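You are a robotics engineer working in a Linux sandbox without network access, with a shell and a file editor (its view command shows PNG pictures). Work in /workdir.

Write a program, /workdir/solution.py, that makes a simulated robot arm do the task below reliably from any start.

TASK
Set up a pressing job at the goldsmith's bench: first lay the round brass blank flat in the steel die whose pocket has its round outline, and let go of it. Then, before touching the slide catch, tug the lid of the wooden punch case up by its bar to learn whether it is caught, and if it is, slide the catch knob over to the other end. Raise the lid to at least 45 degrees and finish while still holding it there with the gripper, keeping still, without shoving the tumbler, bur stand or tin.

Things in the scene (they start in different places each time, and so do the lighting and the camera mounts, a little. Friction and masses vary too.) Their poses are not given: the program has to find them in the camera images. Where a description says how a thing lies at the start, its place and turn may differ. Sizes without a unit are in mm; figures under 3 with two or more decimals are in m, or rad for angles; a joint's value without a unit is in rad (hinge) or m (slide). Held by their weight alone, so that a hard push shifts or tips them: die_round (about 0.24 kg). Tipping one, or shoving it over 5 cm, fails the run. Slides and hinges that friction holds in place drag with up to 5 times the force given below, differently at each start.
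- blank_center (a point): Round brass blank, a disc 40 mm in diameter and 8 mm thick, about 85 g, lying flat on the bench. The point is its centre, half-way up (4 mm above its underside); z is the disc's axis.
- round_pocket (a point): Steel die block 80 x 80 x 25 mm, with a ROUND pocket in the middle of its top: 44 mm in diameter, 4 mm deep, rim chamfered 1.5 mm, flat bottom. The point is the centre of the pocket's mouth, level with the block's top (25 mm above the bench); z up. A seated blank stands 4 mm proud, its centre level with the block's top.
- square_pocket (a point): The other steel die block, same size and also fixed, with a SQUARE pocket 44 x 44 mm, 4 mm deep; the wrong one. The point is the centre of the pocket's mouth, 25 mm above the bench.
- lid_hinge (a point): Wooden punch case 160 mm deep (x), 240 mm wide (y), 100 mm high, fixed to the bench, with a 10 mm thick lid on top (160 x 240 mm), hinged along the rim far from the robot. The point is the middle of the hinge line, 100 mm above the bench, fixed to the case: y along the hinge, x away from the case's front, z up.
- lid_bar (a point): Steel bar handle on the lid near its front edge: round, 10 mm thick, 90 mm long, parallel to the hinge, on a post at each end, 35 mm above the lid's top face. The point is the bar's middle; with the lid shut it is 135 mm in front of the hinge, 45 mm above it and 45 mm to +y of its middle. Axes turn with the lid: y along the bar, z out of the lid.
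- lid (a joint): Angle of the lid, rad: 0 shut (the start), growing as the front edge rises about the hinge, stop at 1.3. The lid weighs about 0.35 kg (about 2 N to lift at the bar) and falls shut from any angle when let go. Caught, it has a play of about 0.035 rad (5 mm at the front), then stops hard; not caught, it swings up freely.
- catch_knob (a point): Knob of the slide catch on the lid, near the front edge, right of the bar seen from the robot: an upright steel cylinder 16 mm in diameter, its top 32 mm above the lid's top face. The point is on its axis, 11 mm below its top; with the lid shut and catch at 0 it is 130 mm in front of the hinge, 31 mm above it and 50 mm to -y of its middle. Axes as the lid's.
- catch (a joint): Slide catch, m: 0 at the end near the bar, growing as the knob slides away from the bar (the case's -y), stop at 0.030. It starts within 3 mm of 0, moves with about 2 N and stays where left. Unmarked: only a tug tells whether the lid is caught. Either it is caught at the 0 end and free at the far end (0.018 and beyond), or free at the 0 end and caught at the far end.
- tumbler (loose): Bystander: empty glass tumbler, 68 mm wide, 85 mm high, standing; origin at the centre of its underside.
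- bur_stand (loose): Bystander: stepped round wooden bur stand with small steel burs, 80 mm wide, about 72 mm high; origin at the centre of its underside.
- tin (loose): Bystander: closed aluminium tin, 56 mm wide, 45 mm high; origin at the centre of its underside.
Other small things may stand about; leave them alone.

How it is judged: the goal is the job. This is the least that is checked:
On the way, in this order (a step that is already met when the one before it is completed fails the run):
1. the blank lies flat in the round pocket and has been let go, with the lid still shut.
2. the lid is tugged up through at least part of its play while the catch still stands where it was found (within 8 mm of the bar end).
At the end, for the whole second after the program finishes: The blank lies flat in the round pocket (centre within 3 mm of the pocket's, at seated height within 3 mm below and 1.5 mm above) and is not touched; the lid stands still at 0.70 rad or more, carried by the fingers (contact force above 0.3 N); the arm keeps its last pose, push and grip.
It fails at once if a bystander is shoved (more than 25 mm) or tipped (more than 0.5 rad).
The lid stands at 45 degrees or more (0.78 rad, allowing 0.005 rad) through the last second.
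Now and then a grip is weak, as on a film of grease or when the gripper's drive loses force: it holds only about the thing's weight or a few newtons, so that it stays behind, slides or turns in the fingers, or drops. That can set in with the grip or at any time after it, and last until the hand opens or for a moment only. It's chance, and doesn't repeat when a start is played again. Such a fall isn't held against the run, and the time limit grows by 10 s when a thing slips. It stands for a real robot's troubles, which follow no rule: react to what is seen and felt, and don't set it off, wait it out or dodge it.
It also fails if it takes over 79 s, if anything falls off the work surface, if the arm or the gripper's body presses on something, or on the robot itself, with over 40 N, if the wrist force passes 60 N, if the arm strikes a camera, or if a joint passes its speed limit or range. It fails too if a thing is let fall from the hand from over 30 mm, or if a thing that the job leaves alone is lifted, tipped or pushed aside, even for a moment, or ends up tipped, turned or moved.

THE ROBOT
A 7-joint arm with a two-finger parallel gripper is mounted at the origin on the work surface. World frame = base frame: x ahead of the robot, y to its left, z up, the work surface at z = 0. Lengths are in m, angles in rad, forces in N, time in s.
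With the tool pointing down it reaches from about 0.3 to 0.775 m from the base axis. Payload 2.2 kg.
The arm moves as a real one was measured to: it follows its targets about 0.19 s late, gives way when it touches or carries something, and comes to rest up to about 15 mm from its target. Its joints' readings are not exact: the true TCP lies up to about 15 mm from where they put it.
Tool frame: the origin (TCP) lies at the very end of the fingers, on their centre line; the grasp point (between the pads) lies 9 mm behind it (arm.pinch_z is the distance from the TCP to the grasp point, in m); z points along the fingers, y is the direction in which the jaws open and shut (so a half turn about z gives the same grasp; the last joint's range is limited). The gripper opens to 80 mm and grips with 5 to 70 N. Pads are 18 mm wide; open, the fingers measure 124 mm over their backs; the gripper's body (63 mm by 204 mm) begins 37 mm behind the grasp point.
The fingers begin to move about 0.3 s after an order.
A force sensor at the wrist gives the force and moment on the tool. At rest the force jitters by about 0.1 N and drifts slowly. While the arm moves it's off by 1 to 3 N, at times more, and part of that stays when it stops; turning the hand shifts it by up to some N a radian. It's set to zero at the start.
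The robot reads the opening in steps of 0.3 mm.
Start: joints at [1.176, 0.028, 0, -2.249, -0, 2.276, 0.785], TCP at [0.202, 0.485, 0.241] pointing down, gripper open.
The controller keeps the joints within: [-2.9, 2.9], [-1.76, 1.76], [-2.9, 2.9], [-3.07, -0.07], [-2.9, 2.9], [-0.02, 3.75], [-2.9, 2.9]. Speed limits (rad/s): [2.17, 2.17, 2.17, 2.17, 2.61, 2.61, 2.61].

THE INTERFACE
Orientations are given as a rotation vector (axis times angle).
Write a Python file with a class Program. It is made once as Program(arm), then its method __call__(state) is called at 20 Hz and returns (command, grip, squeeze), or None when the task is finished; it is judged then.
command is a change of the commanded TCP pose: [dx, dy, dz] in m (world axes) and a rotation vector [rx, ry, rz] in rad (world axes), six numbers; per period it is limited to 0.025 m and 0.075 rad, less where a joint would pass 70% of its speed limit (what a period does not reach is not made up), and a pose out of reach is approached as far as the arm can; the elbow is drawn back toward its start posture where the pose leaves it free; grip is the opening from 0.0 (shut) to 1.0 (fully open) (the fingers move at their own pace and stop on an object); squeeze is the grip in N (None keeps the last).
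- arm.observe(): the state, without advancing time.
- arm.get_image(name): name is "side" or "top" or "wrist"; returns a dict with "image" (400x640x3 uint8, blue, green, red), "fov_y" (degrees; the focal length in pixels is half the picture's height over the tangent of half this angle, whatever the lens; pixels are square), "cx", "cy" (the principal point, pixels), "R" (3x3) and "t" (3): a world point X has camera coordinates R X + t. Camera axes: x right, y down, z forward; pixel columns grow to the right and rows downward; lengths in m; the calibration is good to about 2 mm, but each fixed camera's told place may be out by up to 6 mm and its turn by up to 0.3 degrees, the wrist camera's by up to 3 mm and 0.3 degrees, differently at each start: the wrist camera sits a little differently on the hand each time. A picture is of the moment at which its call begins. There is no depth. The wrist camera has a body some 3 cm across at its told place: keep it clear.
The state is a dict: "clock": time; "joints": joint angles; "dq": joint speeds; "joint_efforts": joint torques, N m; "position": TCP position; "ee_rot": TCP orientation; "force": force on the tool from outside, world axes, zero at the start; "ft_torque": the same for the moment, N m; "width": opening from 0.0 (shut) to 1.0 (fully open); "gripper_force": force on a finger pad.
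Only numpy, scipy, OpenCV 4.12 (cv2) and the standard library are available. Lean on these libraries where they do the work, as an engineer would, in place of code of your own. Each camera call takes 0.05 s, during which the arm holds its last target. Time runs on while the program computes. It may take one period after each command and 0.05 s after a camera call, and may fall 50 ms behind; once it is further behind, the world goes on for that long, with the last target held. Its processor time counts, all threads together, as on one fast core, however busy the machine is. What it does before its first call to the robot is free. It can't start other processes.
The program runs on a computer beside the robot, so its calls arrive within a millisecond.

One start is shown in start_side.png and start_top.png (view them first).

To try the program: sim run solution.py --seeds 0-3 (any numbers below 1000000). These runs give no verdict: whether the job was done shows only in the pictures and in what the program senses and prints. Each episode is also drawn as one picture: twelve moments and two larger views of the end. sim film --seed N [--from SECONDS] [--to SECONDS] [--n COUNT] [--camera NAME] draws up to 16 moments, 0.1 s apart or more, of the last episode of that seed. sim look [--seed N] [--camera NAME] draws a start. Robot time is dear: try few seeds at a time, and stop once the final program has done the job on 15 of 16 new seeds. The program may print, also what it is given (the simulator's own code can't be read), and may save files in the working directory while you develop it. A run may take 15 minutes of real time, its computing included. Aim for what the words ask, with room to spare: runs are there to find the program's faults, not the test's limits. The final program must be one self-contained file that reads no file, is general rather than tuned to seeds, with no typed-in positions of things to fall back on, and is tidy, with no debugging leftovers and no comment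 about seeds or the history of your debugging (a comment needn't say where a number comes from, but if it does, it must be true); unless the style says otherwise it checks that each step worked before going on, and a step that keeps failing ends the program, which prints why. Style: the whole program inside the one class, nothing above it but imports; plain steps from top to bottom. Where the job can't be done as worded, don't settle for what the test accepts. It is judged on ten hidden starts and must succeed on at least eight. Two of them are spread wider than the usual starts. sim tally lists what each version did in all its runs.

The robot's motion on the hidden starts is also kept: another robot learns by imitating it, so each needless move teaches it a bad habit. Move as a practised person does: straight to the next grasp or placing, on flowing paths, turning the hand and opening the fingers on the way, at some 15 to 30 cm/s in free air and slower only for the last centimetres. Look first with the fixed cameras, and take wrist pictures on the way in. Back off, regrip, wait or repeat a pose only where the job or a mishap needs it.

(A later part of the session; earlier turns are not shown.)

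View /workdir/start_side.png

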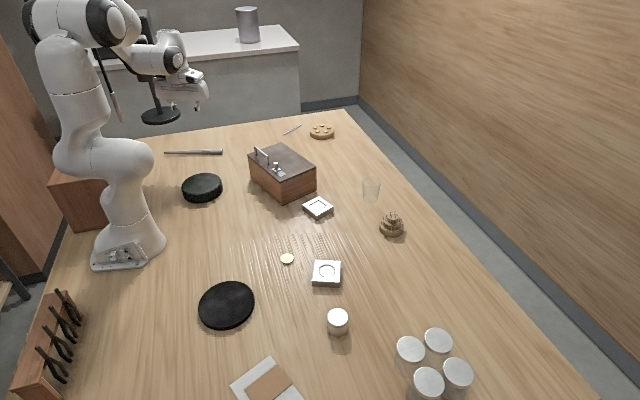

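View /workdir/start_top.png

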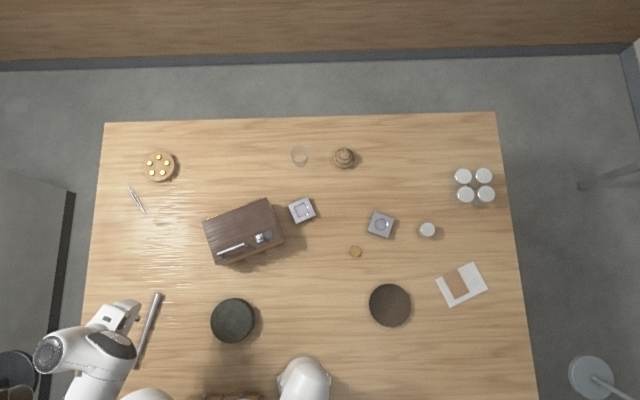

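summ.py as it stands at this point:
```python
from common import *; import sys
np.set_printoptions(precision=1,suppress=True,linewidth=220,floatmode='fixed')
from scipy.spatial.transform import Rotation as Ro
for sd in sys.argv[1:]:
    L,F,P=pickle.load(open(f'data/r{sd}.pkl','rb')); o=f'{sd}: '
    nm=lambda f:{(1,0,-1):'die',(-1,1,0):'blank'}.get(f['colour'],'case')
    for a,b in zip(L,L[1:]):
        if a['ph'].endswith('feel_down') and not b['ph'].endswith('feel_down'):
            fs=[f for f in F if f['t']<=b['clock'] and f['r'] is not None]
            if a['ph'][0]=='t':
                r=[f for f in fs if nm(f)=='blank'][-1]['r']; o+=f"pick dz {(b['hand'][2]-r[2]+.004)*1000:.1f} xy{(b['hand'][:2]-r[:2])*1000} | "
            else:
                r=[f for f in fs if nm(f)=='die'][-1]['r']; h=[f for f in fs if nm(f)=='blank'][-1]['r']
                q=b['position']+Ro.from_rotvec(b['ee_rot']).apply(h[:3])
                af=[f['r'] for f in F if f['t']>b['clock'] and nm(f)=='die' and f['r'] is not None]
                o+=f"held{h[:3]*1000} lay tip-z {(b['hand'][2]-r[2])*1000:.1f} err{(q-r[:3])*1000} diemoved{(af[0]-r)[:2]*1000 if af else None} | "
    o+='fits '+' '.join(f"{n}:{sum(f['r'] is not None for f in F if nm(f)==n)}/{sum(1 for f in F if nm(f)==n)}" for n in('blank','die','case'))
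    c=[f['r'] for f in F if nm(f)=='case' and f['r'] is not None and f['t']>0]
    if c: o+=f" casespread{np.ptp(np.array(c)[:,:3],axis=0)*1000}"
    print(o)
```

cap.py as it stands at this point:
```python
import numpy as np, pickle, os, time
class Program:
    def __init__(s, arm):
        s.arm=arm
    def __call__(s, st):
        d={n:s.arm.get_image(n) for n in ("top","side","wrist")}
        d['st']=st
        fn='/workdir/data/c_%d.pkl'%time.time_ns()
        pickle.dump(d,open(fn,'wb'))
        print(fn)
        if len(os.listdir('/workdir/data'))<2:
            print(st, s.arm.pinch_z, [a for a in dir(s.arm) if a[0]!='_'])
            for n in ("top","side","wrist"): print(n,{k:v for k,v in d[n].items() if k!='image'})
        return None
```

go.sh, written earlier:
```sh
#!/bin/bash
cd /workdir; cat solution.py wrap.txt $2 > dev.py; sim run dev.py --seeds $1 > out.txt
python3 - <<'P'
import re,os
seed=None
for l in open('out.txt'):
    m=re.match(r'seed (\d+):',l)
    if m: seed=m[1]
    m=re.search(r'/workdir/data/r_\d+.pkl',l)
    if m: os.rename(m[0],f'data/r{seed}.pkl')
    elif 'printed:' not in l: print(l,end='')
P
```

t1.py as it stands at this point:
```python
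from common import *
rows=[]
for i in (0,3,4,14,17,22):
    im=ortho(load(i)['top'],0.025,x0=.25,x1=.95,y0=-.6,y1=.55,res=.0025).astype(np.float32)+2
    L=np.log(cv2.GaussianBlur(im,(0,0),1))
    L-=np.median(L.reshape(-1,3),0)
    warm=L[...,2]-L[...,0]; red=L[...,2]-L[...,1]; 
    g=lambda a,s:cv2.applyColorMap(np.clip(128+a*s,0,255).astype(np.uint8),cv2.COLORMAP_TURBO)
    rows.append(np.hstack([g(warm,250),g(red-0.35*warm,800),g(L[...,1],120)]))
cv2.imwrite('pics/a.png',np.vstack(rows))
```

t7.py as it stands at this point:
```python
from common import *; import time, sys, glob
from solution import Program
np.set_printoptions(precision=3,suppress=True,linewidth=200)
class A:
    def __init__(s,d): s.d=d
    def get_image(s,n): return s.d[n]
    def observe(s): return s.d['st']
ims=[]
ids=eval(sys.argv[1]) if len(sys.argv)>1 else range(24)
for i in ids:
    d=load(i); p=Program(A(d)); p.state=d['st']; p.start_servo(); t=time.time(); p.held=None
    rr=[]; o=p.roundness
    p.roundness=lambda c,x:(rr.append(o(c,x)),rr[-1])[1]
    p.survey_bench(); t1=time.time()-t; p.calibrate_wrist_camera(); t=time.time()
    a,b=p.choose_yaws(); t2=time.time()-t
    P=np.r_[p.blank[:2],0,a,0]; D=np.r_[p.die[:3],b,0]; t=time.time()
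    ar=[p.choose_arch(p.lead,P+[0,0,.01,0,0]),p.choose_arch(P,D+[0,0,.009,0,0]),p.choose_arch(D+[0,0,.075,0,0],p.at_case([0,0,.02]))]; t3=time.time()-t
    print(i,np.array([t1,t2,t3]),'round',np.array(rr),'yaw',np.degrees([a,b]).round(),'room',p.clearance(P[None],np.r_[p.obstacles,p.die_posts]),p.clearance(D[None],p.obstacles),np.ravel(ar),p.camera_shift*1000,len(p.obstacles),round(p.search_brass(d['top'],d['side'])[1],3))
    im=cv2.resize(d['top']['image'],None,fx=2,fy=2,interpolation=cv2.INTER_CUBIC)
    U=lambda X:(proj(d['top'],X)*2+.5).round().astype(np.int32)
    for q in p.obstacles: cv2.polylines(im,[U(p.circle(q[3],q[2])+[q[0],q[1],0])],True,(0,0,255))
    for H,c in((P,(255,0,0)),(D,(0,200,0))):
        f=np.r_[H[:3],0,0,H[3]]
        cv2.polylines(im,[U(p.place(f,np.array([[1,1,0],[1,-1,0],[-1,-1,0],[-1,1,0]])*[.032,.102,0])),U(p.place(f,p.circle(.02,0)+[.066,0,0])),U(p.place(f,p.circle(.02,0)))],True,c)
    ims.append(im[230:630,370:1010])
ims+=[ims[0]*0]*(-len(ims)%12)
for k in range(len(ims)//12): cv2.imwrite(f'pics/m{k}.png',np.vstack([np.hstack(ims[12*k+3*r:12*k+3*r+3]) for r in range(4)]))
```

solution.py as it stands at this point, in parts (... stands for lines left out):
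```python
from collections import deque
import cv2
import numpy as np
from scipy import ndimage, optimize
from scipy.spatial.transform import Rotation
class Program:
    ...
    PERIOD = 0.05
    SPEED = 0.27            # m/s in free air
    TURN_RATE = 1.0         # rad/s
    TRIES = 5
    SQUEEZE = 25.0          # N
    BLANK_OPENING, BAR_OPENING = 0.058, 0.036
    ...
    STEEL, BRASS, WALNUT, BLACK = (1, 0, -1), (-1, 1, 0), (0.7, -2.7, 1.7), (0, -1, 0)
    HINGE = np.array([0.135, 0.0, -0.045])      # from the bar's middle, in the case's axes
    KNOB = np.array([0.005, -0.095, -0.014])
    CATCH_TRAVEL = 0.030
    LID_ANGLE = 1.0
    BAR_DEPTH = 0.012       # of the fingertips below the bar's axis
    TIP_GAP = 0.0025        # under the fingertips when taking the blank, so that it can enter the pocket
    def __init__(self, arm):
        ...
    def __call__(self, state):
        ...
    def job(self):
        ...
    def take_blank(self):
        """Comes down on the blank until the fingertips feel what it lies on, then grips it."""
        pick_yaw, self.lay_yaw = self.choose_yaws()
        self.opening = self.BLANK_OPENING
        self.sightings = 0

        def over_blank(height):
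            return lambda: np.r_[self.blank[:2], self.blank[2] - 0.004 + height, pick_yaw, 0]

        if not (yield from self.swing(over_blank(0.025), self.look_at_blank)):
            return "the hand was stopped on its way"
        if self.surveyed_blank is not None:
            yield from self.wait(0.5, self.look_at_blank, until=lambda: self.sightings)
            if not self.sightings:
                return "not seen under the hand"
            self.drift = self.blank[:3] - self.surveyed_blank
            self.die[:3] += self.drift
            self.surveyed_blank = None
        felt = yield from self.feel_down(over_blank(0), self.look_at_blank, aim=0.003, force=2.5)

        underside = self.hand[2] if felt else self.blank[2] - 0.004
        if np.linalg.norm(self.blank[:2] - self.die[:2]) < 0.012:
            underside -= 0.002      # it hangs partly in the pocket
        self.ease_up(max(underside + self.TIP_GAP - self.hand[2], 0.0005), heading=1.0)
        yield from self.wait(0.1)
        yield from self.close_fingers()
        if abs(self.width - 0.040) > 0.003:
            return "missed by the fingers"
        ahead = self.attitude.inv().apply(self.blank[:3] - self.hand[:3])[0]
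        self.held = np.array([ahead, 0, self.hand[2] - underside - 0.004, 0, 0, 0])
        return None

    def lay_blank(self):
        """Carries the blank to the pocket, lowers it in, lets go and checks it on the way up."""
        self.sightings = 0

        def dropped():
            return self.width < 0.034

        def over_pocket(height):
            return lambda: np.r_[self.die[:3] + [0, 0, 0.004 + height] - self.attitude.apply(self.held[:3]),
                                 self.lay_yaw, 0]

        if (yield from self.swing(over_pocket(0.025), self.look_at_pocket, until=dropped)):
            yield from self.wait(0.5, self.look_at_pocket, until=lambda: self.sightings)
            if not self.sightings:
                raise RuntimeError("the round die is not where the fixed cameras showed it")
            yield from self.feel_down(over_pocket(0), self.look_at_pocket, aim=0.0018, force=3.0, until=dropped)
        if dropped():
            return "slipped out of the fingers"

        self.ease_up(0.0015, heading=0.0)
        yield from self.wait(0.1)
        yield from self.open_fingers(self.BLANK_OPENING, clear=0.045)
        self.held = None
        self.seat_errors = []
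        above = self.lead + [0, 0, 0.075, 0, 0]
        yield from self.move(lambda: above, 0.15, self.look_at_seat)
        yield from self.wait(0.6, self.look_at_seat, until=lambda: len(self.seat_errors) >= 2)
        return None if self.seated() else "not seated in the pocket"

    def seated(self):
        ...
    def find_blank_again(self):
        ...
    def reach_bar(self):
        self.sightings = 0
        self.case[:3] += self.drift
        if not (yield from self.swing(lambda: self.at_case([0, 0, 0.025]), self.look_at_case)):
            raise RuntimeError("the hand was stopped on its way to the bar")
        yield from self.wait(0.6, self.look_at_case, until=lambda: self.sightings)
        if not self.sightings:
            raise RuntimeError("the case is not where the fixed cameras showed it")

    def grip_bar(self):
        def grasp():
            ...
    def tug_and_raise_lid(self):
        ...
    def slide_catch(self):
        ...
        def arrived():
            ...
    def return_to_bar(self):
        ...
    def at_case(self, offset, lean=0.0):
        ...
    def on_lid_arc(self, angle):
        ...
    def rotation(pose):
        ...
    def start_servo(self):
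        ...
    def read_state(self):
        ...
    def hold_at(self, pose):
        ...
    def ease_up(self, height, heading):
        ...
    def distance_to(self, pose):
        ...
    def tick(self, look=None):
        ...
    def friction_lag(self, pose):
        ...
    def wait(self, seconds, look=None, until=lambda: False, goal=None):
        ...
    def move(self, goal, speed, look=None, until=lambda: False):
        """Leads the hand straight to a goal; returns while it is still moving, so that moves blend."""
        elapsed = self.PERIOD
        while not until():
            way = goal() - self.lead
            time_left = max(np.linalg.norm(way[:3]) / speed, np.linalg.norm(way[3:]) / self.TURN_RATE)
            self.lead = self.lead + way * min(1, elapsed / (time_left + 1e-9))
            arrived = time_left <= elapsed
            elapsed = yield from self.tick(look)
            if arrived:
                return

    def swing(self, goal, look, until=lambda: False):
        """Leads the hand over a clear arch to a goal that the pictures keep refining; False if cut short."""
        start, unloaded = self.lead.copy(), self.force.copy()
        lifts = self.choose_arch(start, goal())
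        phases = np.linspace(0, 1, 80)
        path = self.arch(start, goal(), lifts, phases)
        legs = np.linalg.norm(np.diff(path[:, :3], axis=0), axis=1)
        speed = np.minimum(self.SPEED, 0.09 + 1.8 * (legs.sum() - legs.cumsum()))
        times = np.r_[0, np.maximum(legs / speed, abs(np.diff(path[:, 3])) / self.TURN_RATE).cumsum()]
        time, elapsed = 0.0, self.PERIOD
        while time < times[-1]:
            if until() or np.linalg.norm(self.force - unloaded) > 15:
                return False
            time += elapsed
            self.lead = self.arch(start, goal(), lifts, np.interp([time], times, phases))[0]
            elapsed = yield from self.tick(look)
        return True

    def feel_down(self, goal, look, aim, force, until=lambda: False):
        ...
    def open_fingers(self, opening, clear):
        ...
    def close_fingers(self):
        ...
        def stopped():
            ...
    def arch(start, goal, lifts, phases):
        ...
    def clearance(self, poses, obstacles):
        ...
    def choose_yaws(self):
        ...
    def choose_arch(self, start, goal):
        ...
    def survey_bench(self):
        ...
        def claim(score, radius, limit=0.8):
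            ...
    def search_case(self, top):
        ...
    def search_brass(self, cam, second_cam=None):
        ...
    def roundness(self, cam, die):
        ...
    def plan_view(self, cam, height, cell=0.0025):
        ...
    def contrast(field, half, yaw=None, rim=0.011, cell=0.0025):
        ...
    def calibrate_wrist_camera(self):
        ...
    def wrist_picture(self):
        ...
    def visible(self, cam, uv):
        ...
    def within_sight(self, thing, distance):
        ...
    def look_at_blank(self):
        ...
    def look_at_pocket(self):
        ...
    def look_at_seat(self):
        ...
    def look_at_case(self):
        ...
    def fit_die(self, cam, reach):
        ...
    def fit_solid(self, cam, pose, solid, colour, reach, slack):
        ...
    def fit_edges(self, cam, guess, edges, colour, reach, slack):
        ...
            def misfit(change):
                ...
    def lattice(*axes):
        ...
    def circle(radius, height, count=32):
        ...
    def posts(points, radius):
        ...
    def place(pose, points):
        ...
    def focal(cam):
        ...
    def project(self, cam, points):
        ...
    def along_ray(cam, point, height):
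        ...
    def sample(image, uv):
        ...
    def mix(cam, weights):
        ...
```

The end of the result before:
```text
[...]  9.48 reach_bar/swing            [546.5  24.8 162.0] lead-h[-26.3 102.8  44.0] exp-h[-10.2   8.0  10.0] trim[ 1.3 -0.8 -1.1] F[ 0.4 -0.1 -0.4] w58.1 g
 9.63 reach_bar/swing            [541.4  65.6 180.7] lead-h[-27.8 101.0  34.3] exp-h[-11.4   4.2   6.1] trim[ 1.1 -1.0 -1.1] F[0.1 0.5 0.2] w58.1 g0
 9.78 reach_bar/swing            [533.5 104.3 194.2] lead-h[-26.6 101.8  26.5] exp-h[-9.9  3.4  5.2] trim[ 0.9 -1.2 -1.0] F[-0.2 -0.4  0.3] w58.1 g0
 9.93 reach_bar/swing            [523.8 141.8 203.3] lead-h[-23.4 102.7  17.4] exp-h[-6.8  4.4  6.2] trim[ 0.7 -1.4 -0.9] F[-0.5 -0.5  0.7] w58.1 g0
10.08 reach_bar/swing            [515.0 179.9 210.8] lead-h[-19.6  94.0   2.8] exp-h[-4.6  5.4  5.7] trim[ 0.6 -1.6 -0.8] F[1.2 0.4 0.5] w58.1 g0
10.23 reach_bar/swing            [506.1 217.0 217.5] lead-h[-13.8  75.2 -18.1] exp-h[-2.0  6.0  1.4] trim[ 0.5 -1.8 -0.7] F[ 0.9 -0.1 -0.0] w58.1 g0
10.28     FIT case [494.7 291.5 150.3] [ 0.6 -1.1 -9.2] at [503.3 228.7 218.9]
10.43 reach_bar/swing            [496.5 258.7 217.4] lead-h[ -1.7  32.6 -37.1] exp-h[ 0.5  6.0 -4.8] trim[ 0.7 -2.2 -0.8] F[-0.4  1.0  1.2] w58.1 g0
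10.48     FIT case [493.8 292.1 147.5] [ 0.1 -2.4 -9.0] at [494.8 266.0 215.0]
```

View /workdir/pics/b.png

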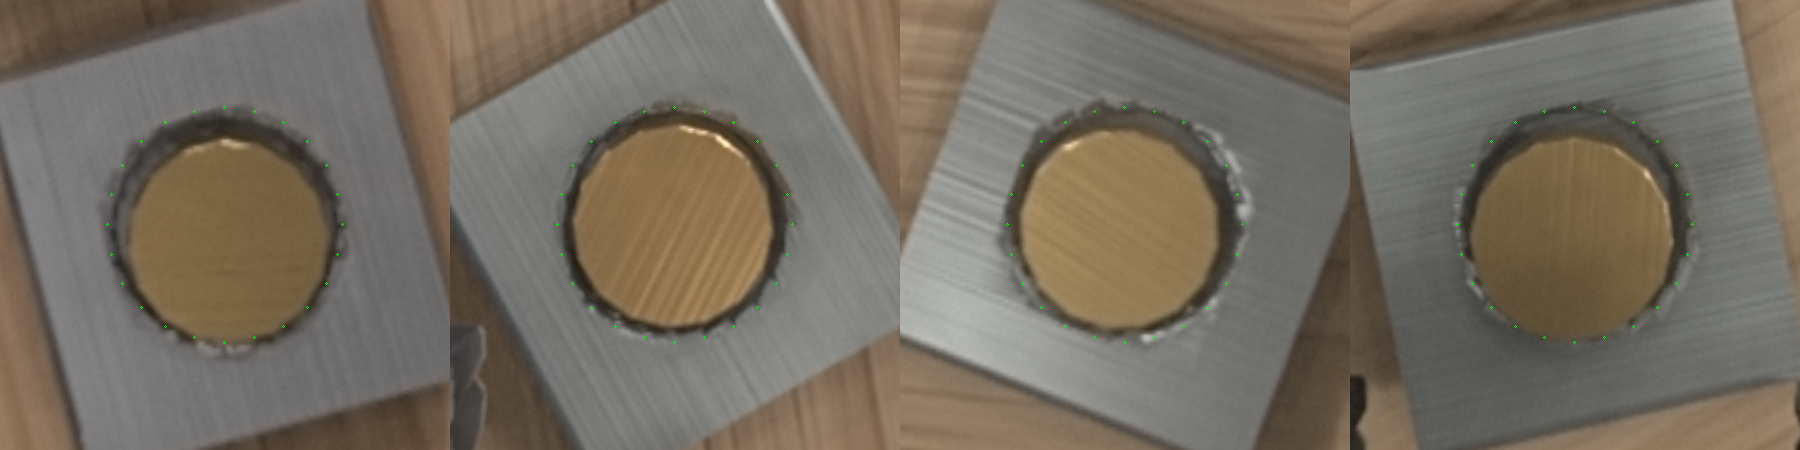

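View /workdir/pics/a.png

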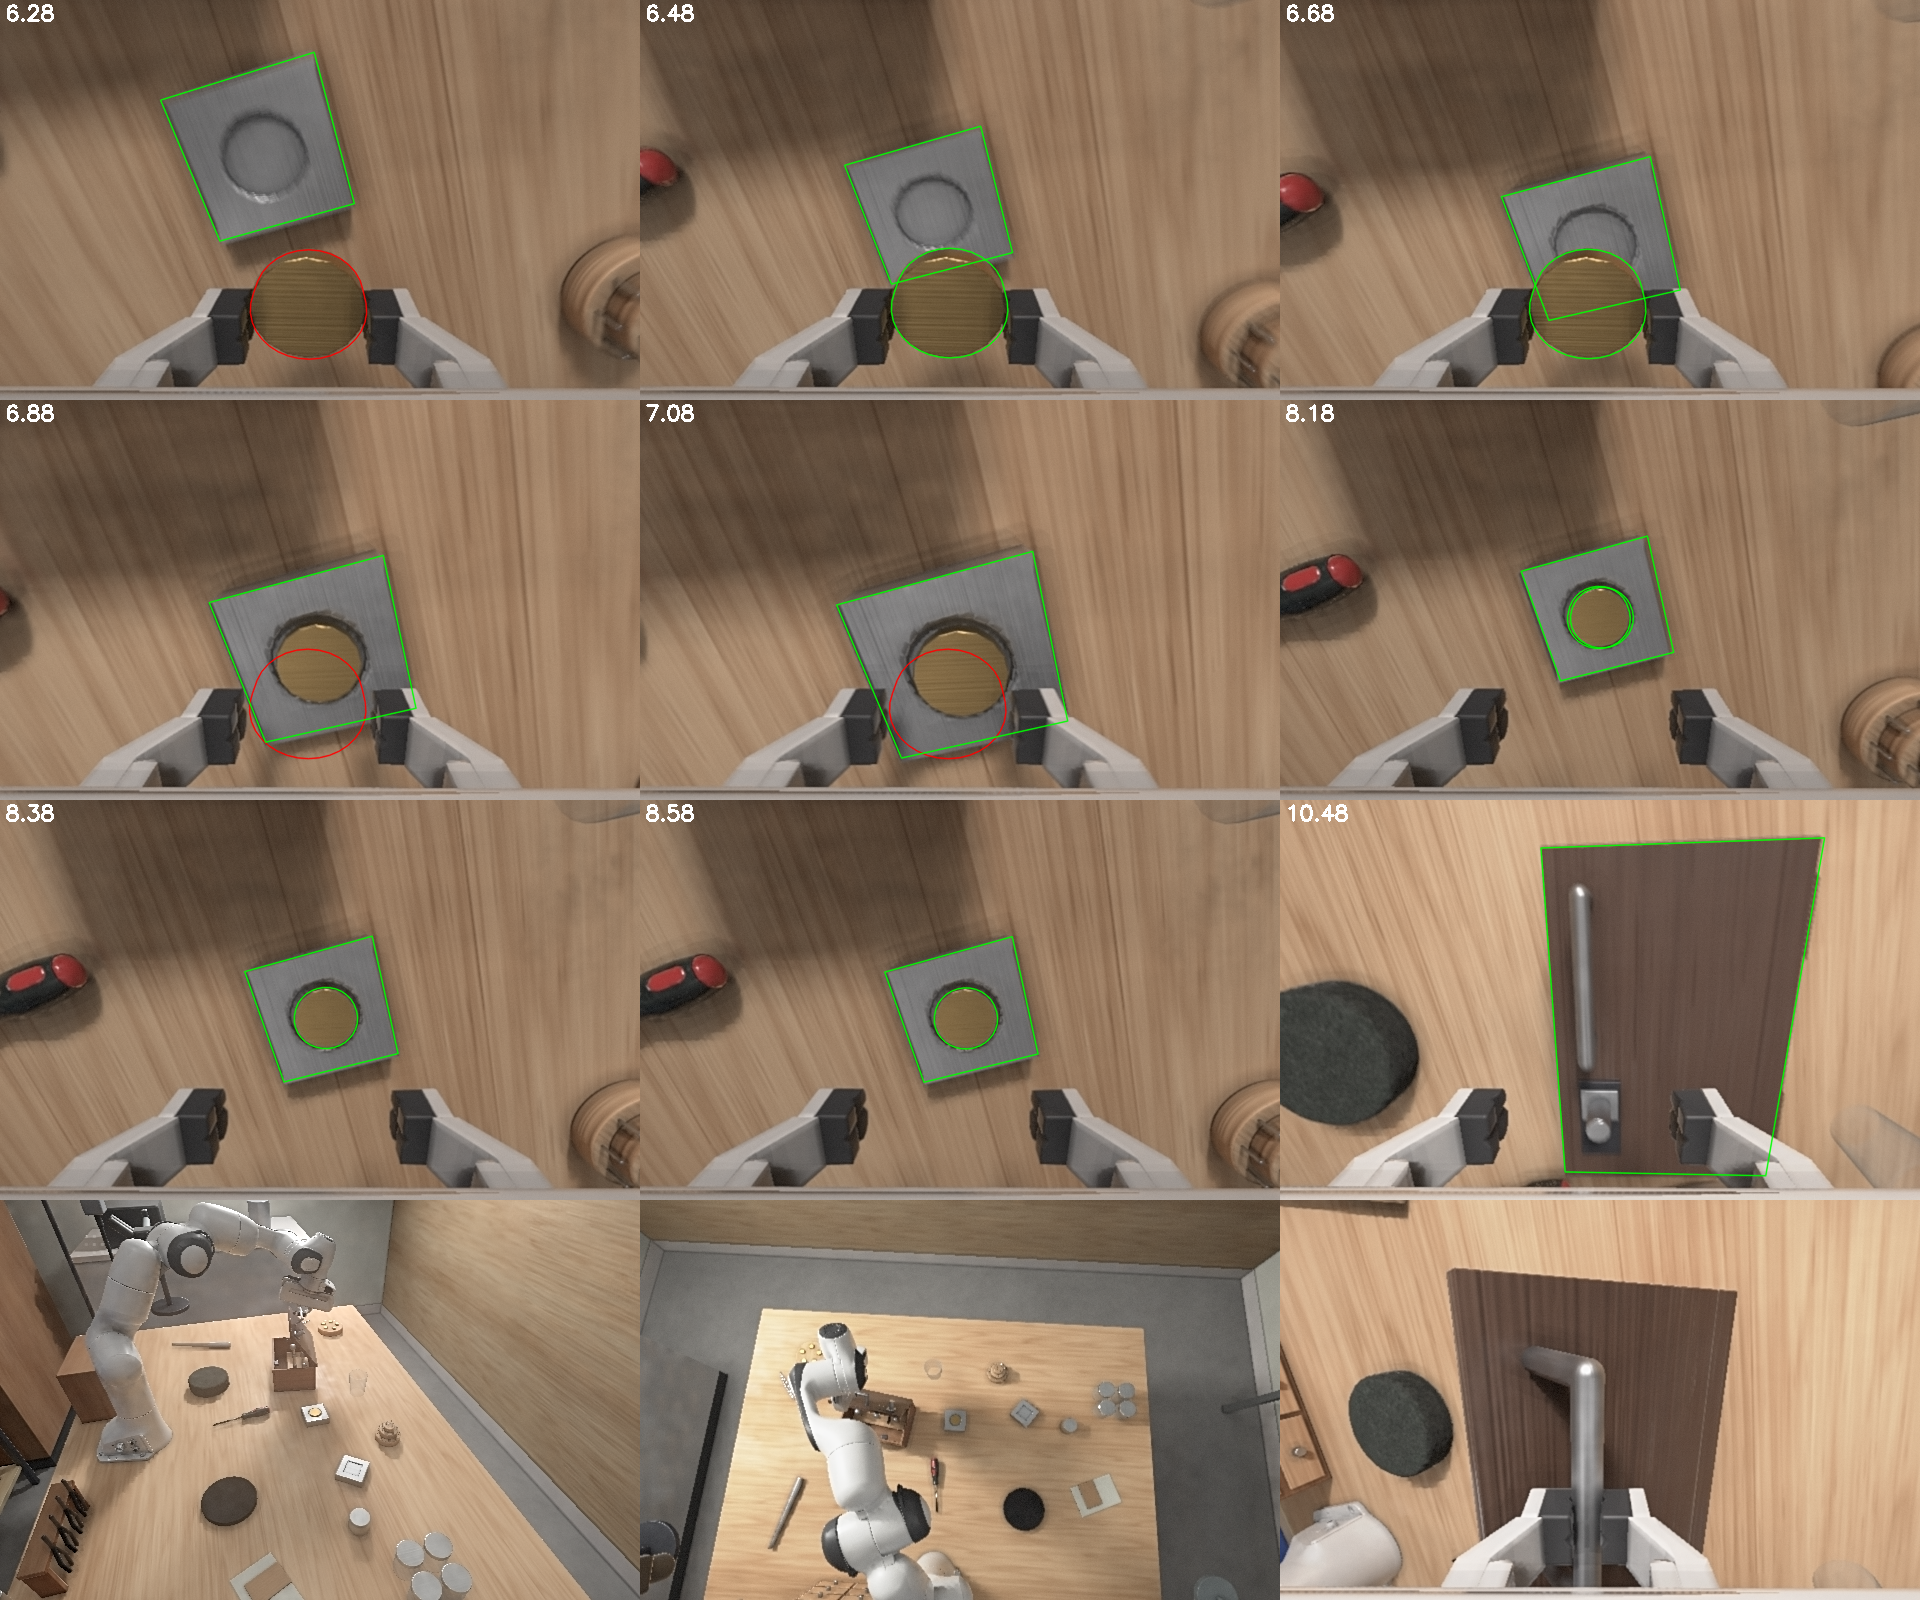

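```bash
cd /workdir; python3 - <<'E'
s=open('solution.py').read()
def R(a,b):
    global s
    assert s.count(a)==1,(s.count(a),a)
    s=s.replace(a,b)
R("< 0.0028","< 0.0024")
R("""        if (yield from self.swing(over_pocket(0.025), self.look_at_pocket, until=dropped)):
""","""        yield from self.swing(over_pocket(0.025), self.look_at_pocket, until=dropped)
        if not dropped():
""")
R("""        if not (yield from self.swing(over_blank(0.025), self.look_at_blank)):
            return "the hand was stopped on its way"
""","""        yield from self.swing(over_blank(0.025), self.look_at_blank)
""")
R("""        if not (yield from self.swing(lambda: self.at_case([0, 0, 0.025]), self.look_at_case)):
            raise RuntimeError("the hand was stopped on its way to the bar")
""","""        yield from self.swing(lambda: self.at_case([0, 0, 0.025]), self.look_at_case)
""")
R("keep refining; False if cut short.","keep refining.")
R("""        while time < times[-1]:
            if until() or np.linalg.norm(self.force - unloaded) > 15:
                return False
""","""        while time < times[-1] and not until():
            if np.linalg.norm(self.force - unloaded) > 20:
                raise RuntimeError("the hand ran into something")
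""")
R("""            elapsed = yield from self.tick(look)
        return True
""","""            elapsed = yield from self.tick(look)
""")
open('solution.py','w').write(s)
E
cat > fault2.txt <<'E'

B2=Program
class Program(B2):
    n=0; m=0
    def feel_down(s,goal,look,**k):
        s.n+=1
        if s.n==1:
            sg=1 if int(s.blank[0]*1e5)%2 else -1; print('side',sg)
            g=lambda: goal()+np.r_[sg*.0075*np.cos(s.lead[3]),sg*.0075*np.sin(s.lead[3]),0,0,0]
            return (yield from B2.feel_down(s,g,look,**k))
        return (yield from B2.feel_down(s,goal,look,**k))
    def close_fingers(s):
        ph=s.L[-1]['ph']; s.SQUEEZE=25.
        if s.held is None and s.hand[2]<.05 and s.n==1: s.SQUEEZE=5.
        if s.hand[2]>.1:
            s.m+=1
            if s.m==1: s.SQUEEZE=5.
        yield from B2.close_fingers(s)
E
./go.sh 17-19 fault2.txt; python3 summ.py 17 18 19
sim run cap.py --seeds 100-139 | grep -E "^seed|pkl" | paste - - | awk '{print $2,$NF}' > idx.txt; while read a b; do mv $b data/s${a%:}.pkl; done < idx.txt; OMP_NUM_THREADS=1 python3 t7.py "range(100,140)"; python3 -c "
import cv2,numpy as np
cv2.imwrite('pics/a.png',cv2.resize(np.hstack([cv2.imread(f'pics/m{k}.png') for k in (0,1)]),None,fx=.52,fy=.52,interpolation=cv2.INTER_AREA))
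cv2.imwrite('pics/b.png',cv2.resize(np.hstack([cv2.imread(f'pics/m{k}.png') for k in (2,3)]),None,fx=.52,fy=.52,interpolation=cv2.INTER_AREA))"
```

View /workdir/pics/a.png

View /workdir/pics/b.png

```text
seed 17: ran (26.52 s, 0.33 s of it while the program computed)
  peaks (forces smoothed over 0.04 s; joint_speed as a share of its limit): {'wrist_N': 16.18, 'joint_speed': 0.68}
    side 1
    Lid: bar slipped out of the fingers.
    Lid: caught.
    Done: the blank is seated and the lid is held open.
    seat [1.4 0.9]
seed 18: ran (25.37 s, 0.12 s of it while the program computed)
  peaks (forces smoothed over 0.04 s; joint_speed as a share of its limit): {'wrist_N': 16.05, 'joint_speed': 0.39}
    side 1
    Lid: bar slipped out of the fingers.
    Lid: caught.
    Done: the blank is seated and the lid is held open.
    seat [0.6 1.3]
seed 19: ran (26.17 s, 0.12 s of it while the program computed)
  peaks (forces smoothed over 0.04 s; joint_speed as a share of its limit): {'wrist_N': 16.92, 'joint_speed': 0.36}
    side -1
    Lid: bar slipped out of the fingers.
    Lid: caught.
    Done: the blank is seated and the lid is held open.
    seat [0.4 0.7]
seed 17 drawn, picture: /workdir/pics/film_46_17.png
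seed 18 drawn, picture: /workdir/pics/film_46_18.png
seed 19 drawn, picture: /workdir/pics/film_46_19.png
3 run
17: pick dz 1.8 xy[6.7 3.9] | held[-4.7 -0.3 -1.1] lay tip-z -1.5 err[ 1.2 -0.0 -0.4] diemoved[ 1.6 -1.4] | fits blank:17/17 die:11/11 case:8/8 casespread[2.0 5.1 4.7]
18: pick dz 0.0 xy[1.5 7.7] | held[-8.0 -0.4 -1.7] lay tip-z 0.3 err[0.4 0.2 2.1] diemoved[ 1.7 -0.1] | fits blank:16/16 die:11/11 case:5/5 casespread[1.9 1.0 3.0]
19: pick dz 0.1 xy[-1.9 -5.7] | held[ 5.4 -0.3 -1.8] lay tip-z 0.8 err[ 0.8 -0.5  2.6] diemoved[ 1.7 -1.2] | fits blank:15/15 die:11/11 case:5/5 casespread[6.2 2.5 7.3]
100 [0.306 0.001 0.002] round [-0.112  0.481] yaw [70. 72.] room [0.03] [0.025] [0.    0.12  0.084 0.12  0.045 0.12 ] [-1.637 -0.094  0.88 ] 113 0.06
101 [0.283 0.002 0.003] round [-0.368  0.215] yaw [65. 63.] room [0.058] [0.024] [0.    0.12  0.084 0.12  0.045 0.12 ] [-0.708  0.226 -0.161] 141 0.079
102 [0.29  0.002 0.002] round [ 0.472 -0.436] yaw [ 96. 101.] room [0.028] [0.044] [0.    0.12  0.084 0.12  0.045 0.12 ] [ 1.358 -0.536  3.403] 142 0.061
103 [0.269 0.002 0.003] round [ 0.606 -0.234] yaw [157. 151.] room [0.023] [0.029] [0.    0.12  0.204 0.12  0.045 0.12 ] [-0.666  1.318  0.696] 169 0.076
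104 [0.265 0.002 0.002] round [ 0.744 -0.263] yaw [65. 67.] room [0.027] [0.025] [0.    0.12  0.084 0.12  0.045 0.12 ] [-0.92  -0.826 -0.074] 159 0.063
105 [0.266 0.002 0.002] round [-0.29   0.701] yaw [92. 98.] room [0.022] [0.055] [0.    0.12  0.084 0.12  0.045 0.12 ] [0.995 2.637 0.441] 177 0.089
106 [0.27  0.002 0.002] round [-0.401  0.474] yaw [92. 97.] room [0.03] [0.031] [0.    0.12  0.084 0.12  0.045 0.12 ] [ 0.889  0.549 -0.516] 177 0.083
107 [0.269 0.002 0.002] round [ 0.746 -0.271] yaw [103. 110.] room [0.022] [0.047] [0.    0.12  0.084 0.12  0.045 0.12 ] [-0.131  0.992  2.324] 175 0.099
108 [0.27  0.002 0.007] round [ 0.615 -0.424] yaw [-73. -40.] room [-0.] [0.068] [0.    0.3   0.084 0.12  0.045 0.12 ] [-1.617 -0.237  2.149] 180 0.044
109 [0.268 0.002 0.002] round [-0.139  0.539] yaw [76. 78.] room [0.05] [0.022] [0.    0.12  0.084 0.12  0.045 0.12 ] [1.301 2.773 0.224] 175 0.032
110 [0.266 0.002 0.004] round [ 0.584 -0.291] yaw [102. 107.] room [0.025] [0.022] [0.    0.12  0.204 0.12  0.045 0.12 ] [-1.248  0.095 -0.573] 167 0.091
111 [0.267 0.003 0.008] round [ 0.363 -0.277] yaw [64. 64.] room [0.025] [0.022] [0.    0.12  0.204 0.12  0.045 0.12 ] [-0.501  0.438  0.189] 189 0.083
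112 [0.292 0.002 0.004] round [-0.135  0.558] yaw [38. 51.] room [0.023] [0.022] [0.    0.12  0.204 0.12  0.045 0.12 ] [ 0.872  1.558 -0.083] 177 0.066
113 [0.268 0.001 0.003] round [ 0.644 -0.164] yaw [49. 46.] room [0.033] [0.024] [0.    0.23  0.084 0.12  0.045 0.12 ] [3.036 0.017 0.542] 135 0.059
114 [0.268 0.002 0.002] round [ 0.674 -0.121] yaw [54. 48.] room [0.03] [0.009] [0.    0.12  0.084 0.12  0.045 0.12 ] [-0.6    0.102  2.053] 173 0.079
115 [0.27  0.001 0.002] round [ 0.823 -0.253] yaw [81. 85.] room [0.03] [0.023] [0.    0.12  0.084 0.12  0.045 0.12 ] [ 1.377 -0.15   3.618] 140 0.05
116 [0.272 0.001 0.004] round [ 0.463 -0.09 ] yaw [89. 95.] room [0.027] [0.024] [0.    0.23  0.204 0.12  0.045 0.12 ] [ 2.97  -1.383  1.147] 106 0.034
117 [0.278 0.002 0.004] round [ 0.333 -0.186] yaw [106. 106.] room [0.022] [0.029] [0.    0.12  0.204 0.12  0.046 0.12 ] [ 1.455 -0.136  3.044] 168 0.063
118 [0.278 0.002 0.002] round [ 0.551 -0.293] yaw [84. 87.] room [0.079] [0.016] [0.    0.12  0.084 0.12  0.045 0.12 ] [ 0.917 -1.025  1.702] 135 0.063
119 [0.272 0.002 0.002] round [-0.289  0.698] yaw [80. 84.] room [0.026] [0.03] [0.    0.12  0.084 0.12  0.045 0.12 ] [-2.325  0.778 -0.371] 166 0.072
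120 [0.271 0.002 0.002] round [0.442 0.036] yaw [106.  96.] room [0.024] [0.026] [0.    0.12  0.084 0.12  0.045 0.12 ] [ 0.804 -1.272  1.609] 175 0.048
121 [0.271 0.001 0.002] round [-0.435  0.812] yaw [ 95. 102.] room [0.044] [0.084] [0.    0.12  0.084 0.12  0.045 0.12 ] [ 2.152  1.816 -0.198] 138 0.073
122 [0.307 0.001 0.003] round [ 0.487 -0.032] yaw [140. 132.] room [0.023] [0.022] [0.    0.12  0.204 0.12  0.045 0.12 ] [-0.416  0.651  2.425] 106 0.081
123 [0.273 0.002 0.003] round [ 0.295 -0.179] yaw [64. 63.] room [0.034] [0.022] [0.    0.12  0.084 0.12  0.045 0.12 ] [ 0.211 -0.218 -0.596] 160 0.052
124 [0.272 0.002 0.003] round [-0.472  0.579] yaw [129. 132.] room [0.022] [0.042] [0.    0.12  0.084 0.12  0.045 0.12 ] [-1.455  0.229  1.622] 173 0.053
125 [0.273 0.001 0.004] round [-0.398  0.438] yaw [1. 6.] room [0.019] [0.021] [0.    0.23  0.084 0.12  0.045 0.12 ] [0.781 1.117 0.401] 116 0.082
126 [0.268 0.002 0.002] round [ 0.607 -0.274] yaw [63. 62.] room [0.035] [0.022] [0.    0.12  0.084 0.12  0.045 0.12 ] [-0.5   -1.038  1.373] 175 0.088
127 [0.27  0.002 0.002] round [-0.344  0.604] yaw [64. 65.] room [0.066] [0.025] [0.    0.12  0.084 0.12  0.045 0.12 ] [-0.769 -0.977  2.288] 155 0.084
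128 [0.272 0.002 0.003] round [-0.123  0.691] yaw [92. 99.] room [0.031] [0.055] [0.06  0.17  0.084 0.12  0.045 0.12 ] [2.29  1.898 0.993] 186 0.055
129 [0.271 0.002 0.003] round [-0.254  0.23 ] yaw [84. 90.] room [0.023] [0.031] [0.    0.12  0.084 0.12  0.045 0.12 ] [-0.535 -1.189  1.638] 155 0.064
130 [0.27  0.002 0.002] round [0.237 0.117] yaw [79. 84.] room [0.022] [0.024] [0.    0.12  0.084 0.12  0.045 0.12 ] [-1.014  2.383  1.049] 168 0.066
131 [0.272 0.002 0.002] round [0.102 0.507] yaw [81. 86.] room [0.036] [0.043] [0.    0.12  0.084 0.12  0.045 0.12 ] [ 1.586 -1.079  1.287] 181 0.119
132 [0.27  0.002 0.005] round [-0.265  0.687] yaw [-83. -13.] room [0.01] [0.024] [0.    0.3   0.084 0.12  0.045 0.12 ] [ 0.83   1.179 -0.34 ] 166 0.04
133 [0.267 0.001 0.002] round [ 0.601 -0.078] yaw [91. 99.] room [0.063] [0.068] [0.    0.12  0.084 0.12  0.045 0.12 ] [ 2.238 -0.123 -0.471] 119 0.056
134 [0.266 0.002 0.002] round [-0.075  0.527] yaw [105. 114.] room [0.07] [0.054] [0.    0.12  0.084 0.12  0.046 0.12 ] [ 1.984 -1.987  1.93 ] 137 0.077
135 [0.268 0.002 0.007] round [ 0.669 -0.259] yaw [55. 52.] room [0.029] [0.028] [0.18  0.3   0.084 0.12  0.045 0.12 ] [-0.023 -0.664  3.022] 174 0.072
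136 [0.267 0.001 0.005] round [ 0.478 -0.116] yaw [-86. -50.] room [0.022] [0.054] [0.    0.3   0.134 0.12  0.045 0.12 ] [ 1.132 -2.237  2.303] 133 0.023
137 [0.268 0.002 0.003] round [ 0.566 -0.07 ] yaw [-29. -55.] room [0.03] [0.024] [0.    0.12  0.084 0.12  0.105 0.12 ] [3.23  1.102 0.952] 170 0.073
138 [0.272 0.001 0.002] round [-0.23   0.394] yaw [70. 69.] room [0.088] [0.024] [0.    0.12  0.084 0.12  0.045 0.12 ] [ 1.249 -3.112  0.932] 130 0.041
139 [0.266 0.002 0.007] round [-0.315  0.425] yaw [-66.   1.] room [-0.] [0.028] [0.    0.3   0.084 0.12  0.045 0.12 ] [-0.966 -1.081 -0.408] 160 0.062
```

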